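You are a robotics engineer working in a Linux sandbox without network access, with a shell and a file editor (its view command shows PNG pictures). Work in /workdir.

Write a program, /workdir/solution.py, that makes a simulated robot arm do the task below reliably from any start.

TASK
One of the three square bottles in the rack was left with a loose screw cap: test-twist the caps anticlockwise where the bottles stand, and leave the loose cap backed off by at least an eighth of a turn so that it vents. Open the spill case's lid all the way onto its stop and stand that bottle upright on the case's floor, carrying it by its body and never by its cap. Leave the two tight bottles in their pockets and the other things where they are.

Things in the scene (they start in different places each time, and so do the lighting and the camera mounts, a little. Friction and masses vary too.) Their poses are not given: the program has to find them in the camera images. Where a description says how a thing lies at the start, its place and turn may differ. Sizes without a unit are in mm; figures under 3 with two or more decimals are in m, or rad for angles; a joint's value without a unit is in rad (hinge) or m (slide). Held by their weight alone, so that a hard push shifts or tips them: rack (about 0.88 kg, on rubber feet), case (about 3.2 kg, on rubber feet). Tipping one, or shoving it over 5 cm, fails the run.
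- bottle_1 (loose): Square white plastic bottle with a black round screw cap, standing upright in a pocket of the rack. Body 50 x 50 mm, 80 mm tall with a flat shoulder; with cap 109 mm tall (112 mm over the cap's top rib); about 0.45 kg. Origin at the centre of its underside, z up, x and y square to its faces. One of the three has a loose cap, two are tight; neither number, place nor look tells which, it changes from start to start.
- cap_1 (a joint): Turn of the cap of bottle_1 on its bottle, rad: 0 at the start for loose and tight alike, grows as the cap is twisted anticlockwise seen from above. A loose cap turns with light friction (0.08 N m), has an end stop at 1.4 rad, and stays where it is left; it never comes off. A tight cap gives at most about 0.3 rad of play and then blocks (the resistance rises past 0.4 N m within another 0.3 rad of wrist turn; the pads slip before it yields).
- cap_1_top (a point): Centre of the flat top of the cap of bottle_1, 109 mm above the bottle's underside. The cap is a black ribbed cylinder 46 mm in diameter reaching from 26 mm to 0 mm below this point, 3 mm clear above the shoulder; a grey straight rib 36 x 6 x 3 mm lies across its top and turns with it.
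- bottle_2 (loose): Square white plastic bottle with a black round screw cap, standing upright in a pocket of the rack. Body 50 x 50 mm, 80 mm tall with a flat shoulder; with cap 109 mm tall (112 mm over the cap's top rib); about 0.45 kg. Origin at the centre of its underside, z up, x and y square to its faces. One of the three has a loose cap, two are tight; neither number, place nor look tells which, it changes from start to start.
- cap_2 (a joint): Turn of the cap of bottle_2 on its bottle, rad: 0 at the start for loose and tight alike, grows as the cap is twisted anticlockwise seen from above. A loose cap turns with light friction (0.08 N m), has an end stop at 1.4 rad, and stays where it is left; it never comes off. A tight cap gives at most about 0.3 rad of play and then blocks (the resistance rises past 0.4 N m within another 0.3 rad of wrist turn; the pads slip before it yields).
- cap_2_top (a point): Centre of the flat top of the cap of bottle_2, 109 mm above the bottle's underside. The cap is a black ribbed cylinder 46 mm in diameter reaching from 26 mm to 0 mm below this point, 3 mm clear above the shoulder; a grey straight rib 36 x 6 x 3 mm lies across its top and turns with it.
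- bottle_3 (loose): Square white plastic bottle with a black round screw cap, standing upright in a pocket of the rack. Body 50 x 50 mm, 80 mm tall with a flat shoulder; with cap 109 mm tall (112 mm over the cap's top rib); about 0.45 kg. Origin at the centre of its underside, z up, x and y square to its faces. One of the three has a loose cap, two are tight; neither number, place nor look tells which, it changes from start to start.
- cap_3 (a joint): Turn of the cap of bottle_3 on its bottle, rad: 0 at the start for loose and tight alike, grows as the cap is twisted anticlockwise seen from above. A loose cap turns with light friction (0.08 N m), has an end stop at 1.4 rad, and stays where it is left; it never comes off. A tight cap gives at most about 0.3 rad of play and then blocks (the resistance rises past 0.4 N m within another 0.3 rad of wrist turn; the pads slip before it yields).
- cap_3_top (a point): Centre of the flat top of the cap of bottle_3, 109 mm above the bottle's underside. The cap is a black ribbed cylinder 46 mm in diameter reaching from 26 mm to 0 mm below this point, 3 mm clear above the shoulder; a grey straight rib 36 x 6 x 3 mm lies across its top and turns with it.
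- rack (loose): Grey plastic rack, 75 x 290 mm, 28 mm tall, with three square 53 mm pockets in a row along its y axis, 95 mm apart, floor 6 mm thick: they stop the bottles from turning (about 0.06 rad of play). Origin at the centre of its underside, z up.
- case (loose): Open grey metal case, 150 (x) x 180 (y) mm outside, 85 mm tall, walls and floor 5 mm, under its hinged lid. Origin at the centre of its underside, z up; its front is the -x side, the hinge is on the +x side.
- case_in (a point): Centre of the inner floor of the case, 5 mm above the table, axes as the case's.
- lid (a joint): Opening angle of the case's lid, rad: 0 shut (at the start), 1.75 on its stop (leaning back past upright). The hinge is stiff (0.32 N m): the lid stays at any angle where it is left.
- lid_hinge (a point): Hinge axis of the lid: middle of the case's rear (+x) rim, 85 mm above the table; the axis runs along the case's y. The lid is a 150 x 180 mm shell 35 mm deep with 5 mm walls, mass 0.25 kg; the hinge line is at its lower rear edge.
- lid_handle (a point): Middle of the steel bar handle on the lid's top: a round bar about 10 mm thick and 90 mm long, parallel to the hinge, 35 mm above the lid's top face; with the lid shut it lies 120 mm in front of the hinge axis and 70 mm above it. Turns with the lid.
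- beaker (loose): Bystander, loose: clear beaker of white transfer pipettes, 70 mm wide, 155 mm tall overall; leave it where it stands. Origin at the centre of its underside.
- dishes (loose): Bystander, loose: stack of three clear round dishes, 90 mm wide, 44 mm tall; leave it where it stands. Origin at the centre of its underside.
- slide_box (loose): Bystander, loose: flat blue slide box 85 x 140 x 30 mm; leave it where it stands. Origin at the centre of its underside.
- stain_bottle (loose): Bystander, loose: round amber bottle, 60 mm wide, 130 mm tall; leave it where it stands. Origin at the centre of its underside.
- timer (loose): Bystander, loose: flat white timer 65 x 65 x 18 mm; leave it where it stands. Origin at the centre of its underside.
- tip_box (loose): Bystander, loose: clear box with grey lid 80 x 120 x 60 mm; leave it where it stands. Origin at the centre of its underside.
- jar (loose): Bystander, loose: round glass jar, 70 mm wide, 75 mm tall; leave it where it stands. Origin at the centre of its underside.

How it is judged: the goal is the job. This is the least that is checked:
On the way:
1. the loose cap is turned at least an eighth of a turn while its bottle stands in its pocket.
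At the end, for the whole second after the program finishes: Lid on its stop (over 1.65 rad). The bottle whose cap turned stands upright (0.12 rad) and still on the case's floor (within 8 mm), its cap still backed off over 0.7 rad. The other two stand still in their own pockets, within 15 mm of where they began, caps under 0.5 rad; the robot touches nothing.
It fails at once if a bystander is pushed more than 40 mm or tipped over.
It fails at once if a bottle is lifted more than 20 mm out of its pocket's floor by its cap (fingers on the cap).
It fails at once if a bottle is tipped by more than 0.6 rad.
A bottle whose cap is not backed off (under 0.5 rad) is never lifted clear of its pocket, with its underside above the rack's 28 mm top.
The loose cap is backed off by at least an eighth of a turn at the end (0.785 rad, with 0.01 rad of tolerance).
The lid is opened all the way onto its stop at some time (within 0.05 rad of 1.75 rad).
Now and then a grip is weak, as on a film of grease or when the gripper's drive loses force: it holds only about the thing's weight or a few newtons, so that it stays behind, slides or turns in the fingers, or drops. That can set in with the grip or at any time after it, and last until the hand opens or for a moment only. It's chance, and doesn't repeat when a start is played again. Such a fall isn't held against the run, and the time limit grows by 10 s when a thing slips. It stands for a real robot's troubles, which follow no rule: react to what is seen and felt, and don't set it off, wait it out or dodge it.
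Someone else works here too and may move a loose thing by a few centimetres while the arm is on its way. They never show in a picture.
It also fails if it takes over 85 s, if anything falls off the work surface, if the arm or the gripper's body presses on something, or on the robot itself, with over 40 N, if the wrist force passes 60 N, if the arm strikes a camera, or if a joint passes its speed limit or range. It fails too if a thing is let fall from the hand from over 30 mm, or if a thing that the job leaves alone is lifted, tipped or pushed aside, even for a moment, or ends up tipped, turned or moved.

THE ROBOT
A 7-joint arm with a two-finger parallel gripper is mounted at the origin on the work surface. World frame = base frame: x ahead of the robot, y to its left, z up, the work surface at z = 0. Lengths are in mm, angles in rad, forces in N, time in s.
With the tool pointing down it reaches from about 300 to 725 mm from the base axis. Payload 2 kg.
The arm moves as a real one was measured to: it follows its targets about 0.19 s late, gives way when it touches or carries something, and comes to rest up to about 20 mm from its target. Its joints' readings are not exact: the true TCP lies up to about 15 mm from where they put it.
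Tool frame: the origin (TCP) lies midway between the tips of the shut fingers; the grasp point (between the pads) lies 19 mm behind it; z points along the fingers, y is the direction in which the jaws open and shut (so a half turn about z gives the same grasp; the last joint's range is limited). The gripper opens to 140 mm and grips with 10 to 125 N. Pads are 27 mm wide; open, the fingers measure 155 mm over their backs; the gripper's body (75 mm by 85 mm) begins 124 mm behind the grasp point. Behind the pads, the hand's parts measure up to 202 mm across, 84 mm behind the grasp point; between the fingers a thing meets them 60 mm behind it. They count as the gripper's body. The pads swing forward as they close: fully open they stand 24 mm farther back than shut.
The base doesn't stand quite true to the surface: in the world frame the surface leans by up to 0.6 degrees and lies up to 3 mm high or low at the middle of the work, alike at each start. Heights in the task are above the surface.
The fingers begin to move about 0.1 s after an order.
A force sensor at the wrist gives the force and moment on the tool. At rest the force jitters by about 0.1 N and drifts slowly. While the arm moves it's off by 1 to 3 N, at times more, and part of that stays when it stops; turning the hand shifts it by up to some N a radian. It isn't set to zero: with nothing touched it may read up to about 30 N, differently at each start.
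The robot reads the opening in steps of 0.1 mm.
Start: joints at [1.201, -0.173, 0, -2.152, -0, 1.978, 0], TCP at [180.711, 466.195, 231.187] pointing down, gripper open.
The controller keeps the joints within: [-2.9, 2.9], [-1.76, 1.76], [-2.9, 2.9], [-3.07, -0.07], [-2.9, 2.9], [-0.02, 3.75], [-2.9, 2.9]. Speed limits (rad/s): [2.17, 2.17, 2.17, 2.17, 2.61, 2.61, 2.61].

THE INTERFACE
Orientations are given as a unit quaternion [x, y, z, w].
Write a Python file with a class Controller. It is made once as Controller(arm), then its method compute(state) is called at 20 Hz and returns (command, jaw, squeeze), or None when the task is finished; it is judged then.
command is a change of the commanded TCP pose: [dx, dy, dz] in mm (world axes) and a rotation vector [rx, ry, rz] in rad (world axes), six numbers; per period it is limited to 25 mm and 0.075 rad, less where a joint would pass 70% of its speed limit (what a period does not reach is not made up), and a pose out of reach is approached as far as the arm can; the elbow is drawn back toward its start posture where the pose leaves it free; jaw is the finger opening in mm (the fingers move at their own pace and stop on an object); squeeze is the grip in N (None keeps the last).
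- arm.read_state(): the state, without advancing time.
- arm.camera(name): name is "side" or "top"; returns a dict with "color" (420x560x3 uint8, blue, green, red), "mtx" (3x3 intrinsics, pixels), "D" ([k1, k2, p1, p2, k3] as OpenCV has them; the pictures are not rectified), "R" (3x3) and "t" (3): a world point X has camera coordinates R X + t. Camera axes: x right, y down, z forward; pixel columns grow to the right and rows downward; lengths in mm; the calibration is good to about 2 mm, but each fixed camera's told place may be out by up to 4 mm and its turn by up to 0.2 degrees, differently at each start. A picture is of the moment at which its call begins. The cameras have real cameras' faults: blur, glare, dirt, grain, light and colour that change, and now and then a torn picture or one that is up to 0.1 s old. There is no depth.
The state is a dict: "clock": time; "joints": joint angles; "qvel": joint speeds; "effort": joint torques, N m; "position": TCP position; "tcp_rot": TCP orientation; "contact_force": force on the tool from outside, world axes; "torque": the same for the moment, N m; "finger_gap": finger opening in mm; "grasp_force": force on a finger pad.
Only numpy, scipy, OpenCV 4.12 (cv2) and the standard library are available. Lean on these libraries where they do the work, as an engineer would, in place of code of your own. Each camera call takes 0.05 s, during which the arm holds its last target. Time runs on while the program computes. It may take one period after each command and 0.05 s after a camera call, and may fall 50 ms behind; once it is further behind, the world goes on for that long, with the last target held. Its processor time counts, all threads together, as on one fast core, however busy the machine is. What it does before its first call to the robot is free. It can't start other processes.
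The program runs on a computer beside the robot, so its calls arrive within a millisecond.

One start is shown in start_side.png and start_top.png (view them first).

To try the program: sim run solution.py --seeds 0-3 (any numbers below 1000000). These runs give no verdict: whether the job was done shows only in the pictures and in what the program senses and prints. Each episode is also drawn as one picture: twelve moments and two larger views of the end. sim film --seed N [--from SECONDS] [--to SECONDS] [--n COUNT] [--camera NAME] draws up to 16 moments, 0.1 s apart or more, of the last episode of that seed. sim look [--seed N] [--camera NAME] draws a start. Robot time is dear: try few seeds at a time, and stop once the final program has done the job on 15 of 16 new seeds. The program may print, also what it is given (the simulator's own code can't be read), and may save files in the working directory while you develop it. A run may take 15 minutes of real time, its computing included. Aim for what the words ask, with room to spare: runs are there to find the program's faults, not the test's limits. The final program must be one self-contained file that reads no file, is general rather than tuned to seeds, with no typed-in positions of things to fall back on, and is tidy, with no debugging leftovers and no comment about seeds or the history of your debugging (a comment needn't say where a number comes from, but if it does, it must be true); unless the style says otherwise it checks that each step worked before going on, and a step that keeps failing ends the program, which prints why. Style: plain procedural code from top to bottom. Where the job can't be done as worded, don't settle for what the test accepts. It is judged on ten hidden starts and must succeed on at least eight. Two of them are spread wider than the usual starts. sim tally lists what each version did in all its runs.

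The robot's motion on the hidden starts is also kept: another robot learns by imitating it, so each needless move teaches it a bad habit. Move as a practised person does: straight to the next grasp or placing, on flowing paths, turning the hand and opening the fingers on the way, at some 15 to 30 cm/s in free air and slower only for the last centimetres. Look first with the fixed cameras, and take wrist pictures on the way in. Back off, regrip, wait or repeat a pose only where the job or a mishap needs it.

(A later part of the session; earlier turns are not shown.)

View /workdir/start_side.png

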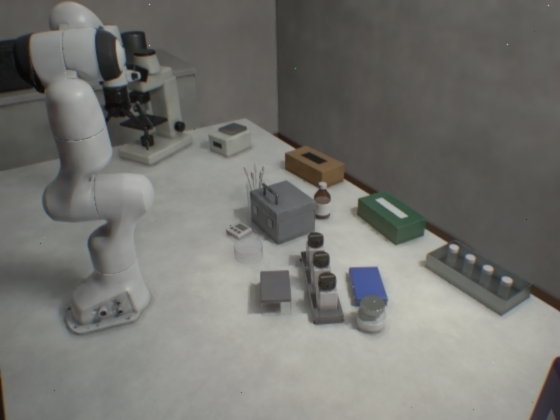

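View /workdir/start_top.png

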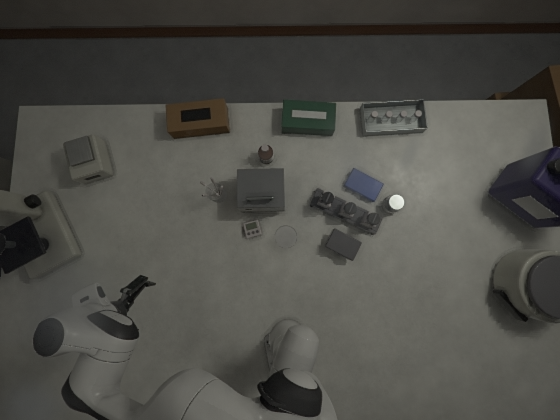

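```bash
cd /workdir; cat > dev/exp1.py <<'E'
import numpy as np, pickle, time
from scipy.spatial.transform import Rotation as Ro
def down(y): return Ro.from_euler('z',y)*Ro.from_euler('x',np.pi)
class Controller:
    def __init__(s, arm):
        s.arm=arm; s.g=s.run(); s.log=[]; s.pics=[]
    def move(s,p,R,T,jaw,hold=1.0):
        p0,R0=s.p.copy(),s.R; rv=(R*R0.inv()).as_rotvec(); n=int(T*20)
        for i in range(1,n+int(hold*20)+1):
            u=min(i/n,1); u=u*u*(3-2*u)
            pn=p0+(np.array(p)-p0)*u; Rn=Ro.from_rotvec(rv*u)*R0
            c=np.r_[pn-s.p,(Rn*s.R.inv()).as_rotvec()]; s.p,s.R=pn,Rn; s.jaw=jaw
            yield c,jaw,20
        s.pics.append((s.st,s.arm.camera('side'),s.arm.camera('top')))
    def run(s):
        s.p=s.st['position'].copy(); s.R=Ro.from_quat(s.st['tcp_rot'])
        yield from s.move(s.p,s.R,0.1,140,0.2)
        yield from s.move([450,200,230],down(1.57),2,60)
        yield from s.move([453,200,230],down(1.57),.2,10)
        yield from s.move([453,205,230],down(1.57),.2,0)
        yield from s.move([550,-150,200],down(0),2.2,75)
        yield from s.move([550,-150,200],down(1.5),2,46)
        yield from s.move([400,-350,200],down(1.05),2,50)
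        pickle.dump((s.log,s.pics),open('/workdir/data/e_%d.pkl'%time.time_ns(),'wb'))
    def compute(s, st):
        s.st=st; r=next(s.g,None)
        if r: s.log.append((st,s.p.copy(),s.R.as_quat(),s.jaw))
        return r
E
for s in 0 2 16; do sim run dev/exp1.py --seeds $s; mv data/e_*.pkl data/e$s.pkl; done
python3 - <<'E'
import pickle,numpy as np,cv2
from scipy.spatial.transform import Rotation as Ro
np.set_printoptions(precision=2,suppress=True,linewidth=200)
log,pics=pickle.load(open('data/e0.pkl','rb'))
for st,p,q,j in log[::3]:
    print('%.2f'%st['clock'],p,st['position']-p,(Ro.from_quat(st['tcp_rot'])*Ro.from_quat(q).inv()).as_rotvec()*100,st['contact_force'],st['torque'],j,st['finger_gap'],round(st['grasp_force'],1))
rows=[]
for s in (0,2,16):
  log,pics=pickle.load(open(f'data/e{s}.pkl','rb'))
  for ci in (1,2):
    row=[]
    for k in (0,1,3,4,5,6):
        st=pics[k][0];c=pics[k][ci];R=Ro.from_quat(st['tcp_rot'])
        pr=lambda X:(lambda u:u[:2]/u[2])(c['mtx']@(c['R']@X+c['t']))
        u=pr(st['position']+R.apply([0,0,-60])).round()
        im=cv2.resize(cv2.getRectSubPix(c['color'],(71,71),tuple(u)),None,fx=4,fy=4,interpolation=cv2.INTER_CUBIC)
        for y in(-1,0,1):
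            v=(pr(st['position']+R.apply([0,y*st['finger_gap']/2,0]))-u+35.5)*4-.5
            cv2.circle(im,tuple(v.round().astype(int)),2,(0,0,255),-1)
        row.append(im)
    rows.append(np.hstack(row))
cv2.imwrite('pics/hand.png',np.vstack(rows))
E
```

View /workdir/pics/hand.png

```text
seed 0: ran (16.9 s)
  peaks (forces smoothed over 0.04 s; joint_speed as a share of its limit): {'wrist_N': 1.12, 'joint_speed': 0.43}
seed 0 drawn, picture: /workdir/pics/film_25_0.png
1 run
seed 2: ran (16.9 s)
  peaks (forces smoothed over 0.04 s; joint_speed as a share of its limit): {'wrist_N': 1.12, 'joint_speed': 0.43}
seed 2 drawn, picture: /workdir/pics/film_26_2.png
1 run
seed 16: ran (16.9 s)
  peaks (forces smoothed over 0.04 s; joint_speed as a share of its limit): {'wrist_N': 1.12, 'joint_speed': 0.43}
seed 16 drawn, picture: /workdir/pics/film_27_16.png
1 run
0.00 [180.51 465.68 228.38] [0. 0. 0.] [0. 0. 0.] [ 3.02  5.48 -9.16] [ 0.14 -0.19 -0.07] 140 139.956 0.0
0.15 [180.51 465.68 228.38] [ 0. -0. -0.] [ 0.  0. -0.] [ 3.02  5.51 -9.16] [ 0.14 -0.19 -0.06] 140 139.956 0.0
0.30 [181.   465.19 228.38] [-0.49  0.49 -0.  ] [ 0.    0.   -0.07] [ 2.92  5.4  -9.18] [ 0.14 -0.18 -0.07] 60 139.956 0.0
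0.55 [188.05 458.24 228.42] [-7.53  7.44 -0.05] [-0.01  0.   -1.03] [ 2.95  5.41 -9.74] [ 0.16 -0.19 -0.06] 60 130.112 0.0
0.70 [202.38 444.11 228.51] [-20.66  20.86  -0.37] [-0.07  0.07 -3.22] [ 1.67  5.87 -9.38] [ 0.2  -0.11 -0.07] 60 92.66199999999999 0.0
0.85 [222.61 424.16 228.63] [-32.72  35.39  -2.42] [-0.39  0.51 -5.23] [ 2.3   5.28 -9.1 ] [ 0.23 -0.1  -0.07] 60 60.348 0.0
1.00 [247.4  399.73 228.78] [-39.5   45.99  -4.55] [-0.71  1.09 -6.69] [  2.21   6.63 -10.41] [ 0.25 -0.13 -0.06] 60 60.026999999999994 0.0
1.15 [275.37 372.16 228.95] [-42.03  51.91  -4.61] [-0.74  1.22 -7.79] [ 2.98  6.2  -9.39] [ 0.2  -0.17 -0.08] 60 60.026999999999994 0.0
1.30 [305.16 342.79 229.13] [-43.34  54.57  -3.66] [-0.56  1.19 -8.51] [ 0.14  5.82 -9.66] [ 0.2  -0.17 -0.06] 60 60.026999999999994 0.0
1.45 [335.4  312.98 229.31] [-43.81  54.71  -2.92] [-0.33  1.16 -8.86] [ 1.61  4.21 -9.41] [ 0.16 -0.16 -0.06] 60 60.026999999999994 0.0
1.60 [364.73 284.06 229.49] [-43.    52.66  -2.65] [-0.1   1.18 -8.86] [ 1.74  7.24 -8.61] [ 0.14 -0.19 -0.07] 60 60.026999999999994 0.0
1.75 [391.79 257.39 229.65] [-41.02  48.39  -2.98] [ 0.1   1.32 -8.54] [ 1.31  7.2  -9.36] [ 0.16 -0.23 -0.07] 60 60.026999999999994 0.0
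1.90 [415.21 234.3  229.79] [-40.11  40.71  -4.66] [ 0.25  1.75 -7.85] [ 2.07  5.1  -9.13] [ 0.1  -0.24 -0.05] 60 60.026999999999994 0.0
2.05 [433.63 216.14 229.9 ] [-38.52  31.63  -4.67] [ 0.85  2.03 -6.81] [ 2.66  5.56 -8.9 ] [ 0.04 -0.21 -0.06] 60 60.026999999999994 0.0
2.20 [445.68 204.26 229.97] [-32.25  21.93  -2.64] [ 1.5   1.77 -5.44] [-0.82  4.93 -8.62] [ 0.05 -0.18 -0.06] 60 60.026999999999994 0.0
2.35 [450. 200. 230.] [-21.19  10.13  -1.78] [ 1.39  1.36 -3.74] [ 0.93  5.05 -9.54] [ 0.01 -0.21 -0.05] 60 60.026999999999994 0.0
2.50 [450. 200. 230.] [-11.45   0.73  -2.38] [ 0.85  1.15 -2.39] [ 0.39  5.06 -9.54] [ 0.05 -0.22 -0.06] 60 60.026999999999994 0.0
2.65 [450. 200. 230.] [-7.74 -2.49 -3.34] [ 0.36  1.11 -1.92] [ 0.87  5.36 -9.19] [ 0.08 -0.19 -0.06] 60 60.026999999999994 0.0
2.80 [450. 200. 230.] [-7.24 -2.46 -3.5 ] [-0.07  0.94 -1.64] [ 0.36  5.66 -9.49] [ 0.13 -0.15 -0.06] 60 60.026999999999994 0.0
2.95 [450. 200. 230.] [-7.1  -2.55 -3.2 ] [-0.41  0.72 -1.47] [ 0.44  5.82 -8.93] [ 0.14 -0.13 -0.06] 60 60.026999999999994 0.0
3.10 [450. 200. 230.] [-6.76 -3.21 -2.93] [-0.62  0.57 -1.42] [ 0.74  6.05 -9.22] [ 0.14 -0.15 -0.06] 60 60.026999999999994 0.0
3.25 [450. 200. 230.] [-6.65 -3.58 -2.86] [-0.68  0.55 -1.42] [ 0.55  5.47 -9.14] [ 0.14 -0.15 -0.05] 60 60.026999999999994 0.0
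3.40 [450.47 200.   230.  ] [-7.13 -3.7  -2.88] [-0.71  0.56 -1.42] [ 0.31  5.54 -9.14] [ 0.14 -0.13 -0.05] 10 60.026999999999994 0.0
3.65 [453. 200. 230.] [-9.66 -3.84 -2.99] [-0.77  0.58 -1.42] [ 0.01  5.71 -9.4 ] [ 0.15 -0.12 -0.05] 10 50.076 0.0
3.80 [453. 200. 230.] [-8.64 -3.91 -2.87] [-0.73  0.58 -1.41] [ 0.22  5.41 -9.04] [ 0.15 -0.12 -0.06] 10 12.626 0.0
3.95 [453. 200. 230.] [-7.32 -4.1  -2.94] [-0.76  0.59 -1.44] [-0.01  5.8  -9.26] [ 0.15 -0.13 -0.07] 10 9.951 0.0
4.10 [453. 200. 230.] [-6.92 -4.06 -3.14] [-0.81  0.62 -1.44] [-0.03  5.81 -9.06] [ 0.15 -0.13 -0.05] 10 9.951 0.0
4.25 [453. 200. 230.] [-6.92 -3.96 -3.19] [-0.84  0.62 -1.43] [ 0.14  5.94 -9.04] [ 0.16 -0.13 -0.06] 10 9.951 0.0
4.40 [453. 200. 230.] [-6.92 -3.96 -3.09] [-0.85  0.61 -1.43] [-0.1   5.94 -9.15] [ 0.15 -0.14 -0.06] 10 9.951 0.0
4.55 [453. 200. 230.] [-6.91 -4.01 -3.04] [-0.85  0.6  -1.44] [ 0.16  5.95 -9.12] [ 0.15 -0.13 -0.06] 10 9.951 0.0
4.70 [453.   200.78 230.  ] [-6.93 -4.83 -3.05] [-0.86  0.61 -1.44] [-0.05  5.9  -9.15] [ 0.15 -0.13 -0.06] 0 9.951 0.0
4.95 [453. 205. 230.] [-6.95 -9.   -3.09] [-0.89  0.62 -1.45] [ 0.15  5.69 -9.38] [ 0.12 -0.14 -0.06] 0 1.284 0.0
5.10 [453. 205. 230.] [-7.16 -6.61 -2.91] [-0.8   0.62 -1.26] [-0.56  5.66 -9.58] [ 0.14 -0.13 -0.06] 0 0.0 0.0
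5.25 [453. 205. 230.] [-7.26 -4.18 -2.99] [-0.84  0.61 -0.99] [-0.08  5.02 -8.86] [ 0.15 -0.12 -0.06] 0 0.0 0.0
5.40 [453. 205. 230.] [-7.06 -3.9  -3.21] [-0.9   0.63 -1.05] [-0.02  5.88 -9.48] [ 0.15 -0.15 -0.06] 0 0.0 0.0
5.55 [453. 205. 230.] [-6.84 -4.24 -3.23] [-0.92  0.63 -1.23] [ 0.24  5.5  -8.89] [ 0.14 -0.13 -0.06] 0 0.0 0.0
5.70 [453. 205. 230.] [-6.79 -4.33 -3.14] [-0.93  0.61 -1.35] [ 0.05  5.47 -9.22] [ 0.14 -0.14 -0.06] 0 0.0 0.0
5.85 [453. 205. 230.] [-6.81 -4.29 -3.08] [-0.94  0.59 -1.42] [ 0.21  5.56 -9.28] [ 0.15 -0.14 -0.06] 0 0.0 0.0
6.00 [453.15 204.46 229.95] [-6.98 -3.71 -3.02] [-0.95  0.59 -1.21] [ 0.42  5.58 -9.15] [ 0.14 -0.15 -0.06] 75 0.0 0.0
6.25 [455.26 196.73 229.3 ] [-9.04  3.84 -2.41] [-0.96  0.61  2.16] [ 0.    5.7  -9.27] [ 0.17 -0.13 -0.06] 75 9.951 0.0
6.40 [459.58 180.9  227.96] [-12.12  16.85  -1.1 ] [-0.87  0.68  8.43] [-0.29  6.27 -9.48] [ 0.23 -0.09 -0.06] 75 47.400999999999996 0.0
6.55 [465.75 158.32 226.06] [-13.8   28.93   0.81] [-0.72  0.77 15.55] [-1.38  5.18 -9.49] [ 0.22 -0.11 -0.04] 75 74.89999999999999 0.0
6.70 [473.4  130.34 223.69] [-14.48  39.05   3.1 ] [-0.65  0.84 20.6 ] [ 3.04  6.13 -7.92] [ 0.21 -0.14 -0.05] 75 75.007 0.0
6.85 [482.15  98.31 220.98] [-15.37  47.14   5.1 ] [-0.4   1.03 24.08] [ 3.37  6.07 -7.33] [ 0.19 -0.16 -0.07] 75 75.007 0.0
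7.00 [491.64  63.58 218.05] [-16.53  52.51   5.97] [ 0.01  1.09 26.41] [ 2.74  6.06 -8.35] [ 0.13 -0.17 -0.06] 75 75.007 0.0
7.15 [501.5  27.5 215. ] [-17.72  55.54   6.18] [ 0.41  0.99 27.74] [ 5.02  6.93 -6.53] [ 0.06 -0.21 -0.06] 75 75.007 0.0
7.30 [511.36  -8.58 211.95] [-19.6   56.46   5.09] [ 0.7   0.75 28.16] [ 4.96  4.94 -9.56] [ 0.02 -0.23 -0.07] 75 75.007 0.0
7.45 [520.85 -43.31 209.02] [-22.48  55.2    2.83] [ 0.8   0.5  27.66] [ 4.94  6.52 -9.26] [-0.02 -0.21 -0.08] 75 75.007 0.0
7.60 [529.6  -75.34 206.31] [-23.75  51.49   2.08] [ 0.55  0.31 26.26] [  6.93   3.99 -10.29] [-0.05 -0.22 -0.09] 75 75.007 0.0
7.75 [ 537.25 -103.32  203.94] [-23.14  45.11   2.12] [-0.02  0.22 23.93] [ 6.18  2.74 -8.27] [-0.09 -0.21 -0.09] 75 75.007 0.0
7.90 [ 543.42 -125.9   202.04] [-21.46  37.59   1.65] [-0.26  0.22 20.53] [ 8.33  3.19 -7.89] [-0.11 -0.22 -0.08] 75 75.007 0.0
8.05 [ 547.74 -141.73  200.7 ] [-18.63  28.24   0.57] [-0.34  0.25 16.14] [  8.06   1.34 -10.31] [-0.14 -0.21 -0.1 ] 75 75.007 0.0
8.20 [ 549.85 -149.46  200.05] [-14.49  16.44  -0.94] [-0.46  0.21 10.77] [ 7.6   0.59 -8.68] [-0.17 -0.21 -0.1 ] 75 75.007 0.0
8.35 [ 550. -150.  200.] [-10.01   4.05  -2.56] [-0.6   0.17  5.39] [ 8.23 -1.81 -8.76] [-0.19 -0.21 -0.1 ] 75 75.007 0.0
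8.50 [ 550. -150.  200.] [-7.6  -1.65 -3.48] [-0.72  0.16  3.13] [ 9.22 -0.43 -9.33] [-0.17 -0.2  -0.1 ] 75 75.007 0.0
8.65 [ 550. -150.  200.] [-6.51 -1.65 -3.43] [-0.75  0.1   2.62] [ 8.86 -1.03 -9.6 ] [-0.12 -0.19 -0.09] 75 75.007 0.0
8.80 [ 550. -150.  200.] [-5.87 -0.53 -3.15] [-0.72  0.03  2.53] [ 9.2  -0.13 -9.34] [-0.11 -0.18 -0.1 ] 75 75.007 0.0
8.95 [ 550. -150.  200.] [-5.72 -0.25 -3.13] [-0.67  0.01  2.5 ] [ 8.62 -0.21 -9.25] [-0.11 -0.18 -0.09] 75 75.007 0.0
9.10 [ 550. -150.  200.] [-5.74 -0.36 -3.17] [-0.62 -0.    2.46] [ 8.59 -0.32 -9.25] [-0.13 -0.18 -0.09] 75 75.007 0.0
9.25 [ 550. -150.  200.] [-5.72 -0.34 -3.22] [-0.58 -0.01  2.44] [ 8.68 -0.4  -9.02] [-0.13 -0.17 -0.08] 75 75.007 0.0
9.50 [ 550. -150.  200.] [-5.66 -0.17 -3.24] [-0.51 -0.03  0.02] [ 8.69 -0.41 -9.32] [-0.13 -0.17 -0.09] 46 75.007 0.0
9.65 [ 550. -150.  200.] [-5.51  0.25 -3.24] [-0.49 -0.05 -6.61] [ 8.9  -1.07 -8.97] [-0.16 -0.16 -0.1 ] 46 46.224000000000004 0.0
9.80 [ 550. -150.  200.] [-5.03  1.88 -3.24] [ -0.44  -0.09 -14.74] [ 8.96 -0.03 -8.91] [-0.12 -0.18 -0.1 ] 46 46.010000000000005 0.0
9.95 [ 550. -150.  200.] [-4.76  2.69 -3.22] [ -0.39  -0.11 -20.41] [ 8.4   0.65 -9.57] [-0.11 -0.19 -0.1 ] 46 46.010000000000005 0.0
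10.10 [ 550. -150.  200.] [-4.84  2.32 -3.24] [ -0.35  -0.12 -24.47] [ 9.21  1.22 -8.83] [-0.09 -0.19 -0.1 ] 46 46.010000000000005 0.0
10.25 [ 550. -150.  200.] [-4.94  1.85 -3.23] [ -0.3   -0.13 -27.19] [ 6.58  2.44 -9.11] [-0.09 -0.2  -0.09] 46 46.010000000000005 0.0
10.40 [ 550. -150.  200.] [-4.94  1.7  -3.22] [ -0.26  -0.15 -28.62] [ 6.86  3.64 -8.67] [-0.04 -0.2  -0.1 ] 46 46.010000000000005 0.0
10.55 [ 550. -150.  200.] [-4.91  1.67 -3.21] [ -0.22  -0.16 -28.81] [ 6.88  3.69 -8.35] [-0.01 -0.17 -0.08] 46 46.010000000000005 0.0
10.70 [ 550. -150.  200.] [-4.84  1.63 -3.23] [ -0.18  -0.16 -27.76] [ 6.46  3.97 -7.56] [ 0.01 -0.18 -0.08] 46 46.010000000000005 0.0
10.85 [ 550. -150.  200.] [-4.7   1.58 -3.36] [ -0.15  -0.15 -25.47] [ 3.62  4.33 -9.75] [ 0.04 -0.15 -0.07] 46 46.010000000000005 0.0
11.00 [ 550. -150.  200.] [-4.51  1.55 -3.54] [ -0.12  -0.13 -21.95] [ 3.37  5.3  -9.64] [ 0.06 -0.14 -0.06] 46 46.010000000000005 0.0
11.15 [ 550. -150.  200.] [-4.3   1.57 -3.7 ] [ -0.1   -0.12 -17.19] [ 1.46  5.76 -9.52] [ 0.07 -0.13 -0.05] 46 46.010000000000005 0.0
11.30 [ 550. -150.  200.] [-4.12  1.64 -3.81] [ -0.08  -0.1  -11.19] [ 0.79  5.17 -8.59] [ 0.09 -0.1  -0.04] 46 46.010000000000005 0.0
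11.45 [ 550. -150.  200.] [-3.99  1.74 -3.91] [-0.06 -0.1  -5.11] [ 1.    5.33 -9.8 ] [ 0.08 -0.11 -0.06] 46 46.010000000000005 0.0
11.60 [ 550. -150.  200.] [-3.9   1.86 -3.94] [-0.04 -0.1  -2.62] [ 0.57  5.85 -8.79] [ 0.09 -0.09 -0.07] 46 46.010000000000005 0.0
11.75 [ 550. -150.  200.] [-3.8   2.06 -3.92] [-0.03 -0.11 -1.98] [ 1.01  5.37 -8.88] [ 0.08 -0.09 -0.05] 46 46.010000000000005 0.0
11.90 [ 550. -150.  200.] [-3.76  2.19 -3.92] [-0.01 -0.11 -1.82] [ 1.17  5.63 -9.14] [ 0.08 -0.11 -0.05] 46 46.010000000000005 0.0
12.05 [ 550. -150.  200.] [-3.75  2.22 -3.92] [-0.   -0.12 -1.79] [ 0.99  5.7  -9.17] [ 0.08 -0.11 -0.06] 46 46.010000000000005 0.0
12.20 [ 550. -150.  200.] [-3.75  2.24 -3.93] [ 0.01 -0.12 -1.78] [ 1.19  5.69 -9.05] [ 0.08 -0.12 -0.06] 46 46.010000000000005 0.0
12.35 [ 550. -150.  200.] [-3.74  2.27 -3.94] [ 0.02 -0.12 -1.78] [ 1.12  5.79 -9.17] [ 0.09 -0.11 -0.06] 46 46.010000000000005 0.0
12.60 [ 547.6  -153.21  200.  ] [-1.33  5.5  -3.94] [ 0.04 -0.12 -1.06] [ 1.24  5.86 -8.96] [ 0.09 -0.12 -0.05] 50 46.010000000000005 0.0
12.75 [ 540.89 -162.15  200.  ] [ 5.11 13.45 -3.94] [ 0.04 -0.13  0.77] [ 0.47  6.14 -8.52] [ 0.15 -0.11 -0.07] 50 49.969 0.0
12.90 [ 530.64 -175.82  200.  ] [13.81 21.52 -3.93] [ 0.04 -0.13  2.82] [ 0.74  6.21 -9.53] [ 0.13 -0.12 -0.05] 50 49.969 0.0
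13.05 [ 517.6 -193.2  200. ] [23.37 27.16 -3.95] [ 0.03 -0.13  4.57] [ 1.49  5.75 -8.52] [ 0.14 -0.14 -0.07] 50 49.969 0.0
13.20 [ 502.54 -213.28  200.  ] [31.22 30.1  -5.15] [0.1  0.14 5.81] [ 1.37  6.08 -8.33] [ 0.1  -0.18 -0.05] 50 49.969 0.0
13.35 [ 486.21 -235.05  200.  ] [34.68 31.53 -6.58] [0.31 0.59 6.52] [ 3.46  5.83 -8.69] [ 0.08 -0.17 -0.07] 50 49.969 0.0
13.50 [ 469.38 -257.49  200.  ] [35.35 32.28 -6.36] [0.56 0.78 6.82] [ 1.51  6.65 -9.33] [ 0.08 -0.16 -0.08] 50 49.969 0.0
13.65 [ 452.8 -279.6  200. ] [34.35 32.27 -5.43] [0.83 0.78 6.73] [ 1.36  5.75 -9.62] [ 0.05 -0.14 -0.07] 50 49.969 0.0
13.80 [ 437.23 -300.36  200.  ] [32.12 31.18 -4.82] [1.12 0.73 6.25] [ 1.88  3.77 -7.52] [ 0.02 -0.15 -0.07] 50 49.969 0.0
13.95 [ 423.44 -318.75  200.  ] [28.93 28.66 -4.61] [1.37 0.67 5.39] [ 1.23  5.2  -7.93] [ 0.01 -0.12 -0.07] 50 49.969 0.0
14.10 [ 412.17 -333.77  200.  ] [24.82 24.46 -4.62] [1.55 0.61 4.17] [ 2.85  6.12 -7.12] [-0.02 -0.13 -0.07] 50 49.969 0.0
14.25 [ 404.2 -344.4  200. ] [19.78 18.52 -4.67] [1.64 0.55 2.61] [ 4.15  5.   -9.34] [-0.04 -0.13 -0.07] 50 49.969 0.0
14.40 [ 400.28 -349.63  200.  ] [13.6  11.02 -4.69] [1.66 0.51 0.74] [ 4.39  3.66 -9.03] [-0.07 -0.12 -0.07] 50 49.969 0.0
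14.55 [ 400. -350.  200.] [ 7.3   3.51 -4.68] [ 1.67  0.49 -1.09] [ 3.91  4.91 -9.13] [-0.07 -0.09 -0.07] 50 49.969 0.0
14.70 [ 400. -350.  200.] [ 4.66  0.43 -4.69] [ 1.67  0.48 -1.85] [ 4.07  5.29 -9.31] [-0.04 -0.12 -0.08] 50 49.969 0.0
14.85 [ 400. -350.  200.] [ 4.4   0.14 -4.69] [ 1.67  0.49 -1.92] [ 4.09  5.27 -9.13] [-0.01 -0.14 -0.06] 50 49.969 0.0
15.00 [ 400. -350.  200.] [ 4.67  0.44 -4.66] [ 1.65  0.5  -1.84] [ 4.06  5.34 -9.15] [-0.01 -0.15 -0.08] 50 49.969 0.0
15.15 [ 400. -350.  200.] [ 4.73  0.51 -4.65] [ 1.63  0.51 -1.82] [ 3.86  5.36 -8.96] [-0.01 -0.14 -0.07] 50 49.969 0.0
15.30 [ 400. -350.  200.] [ 4.65  0.4  -4.63] [ 1.61  0.52 -1.84] [ 4.14  5.17 -8.91] [-0.01 -0.15 -0.07] 50 49.969 0.0
15.45 [ 400. -350.  200.] [ 4.58  0.3  -4.6 ] [ 1.58  0.53 -1.86] [ 4.2   5.28 -8.88] [-0.02 -0.15 -0.07] 50 49.969 0.0
```

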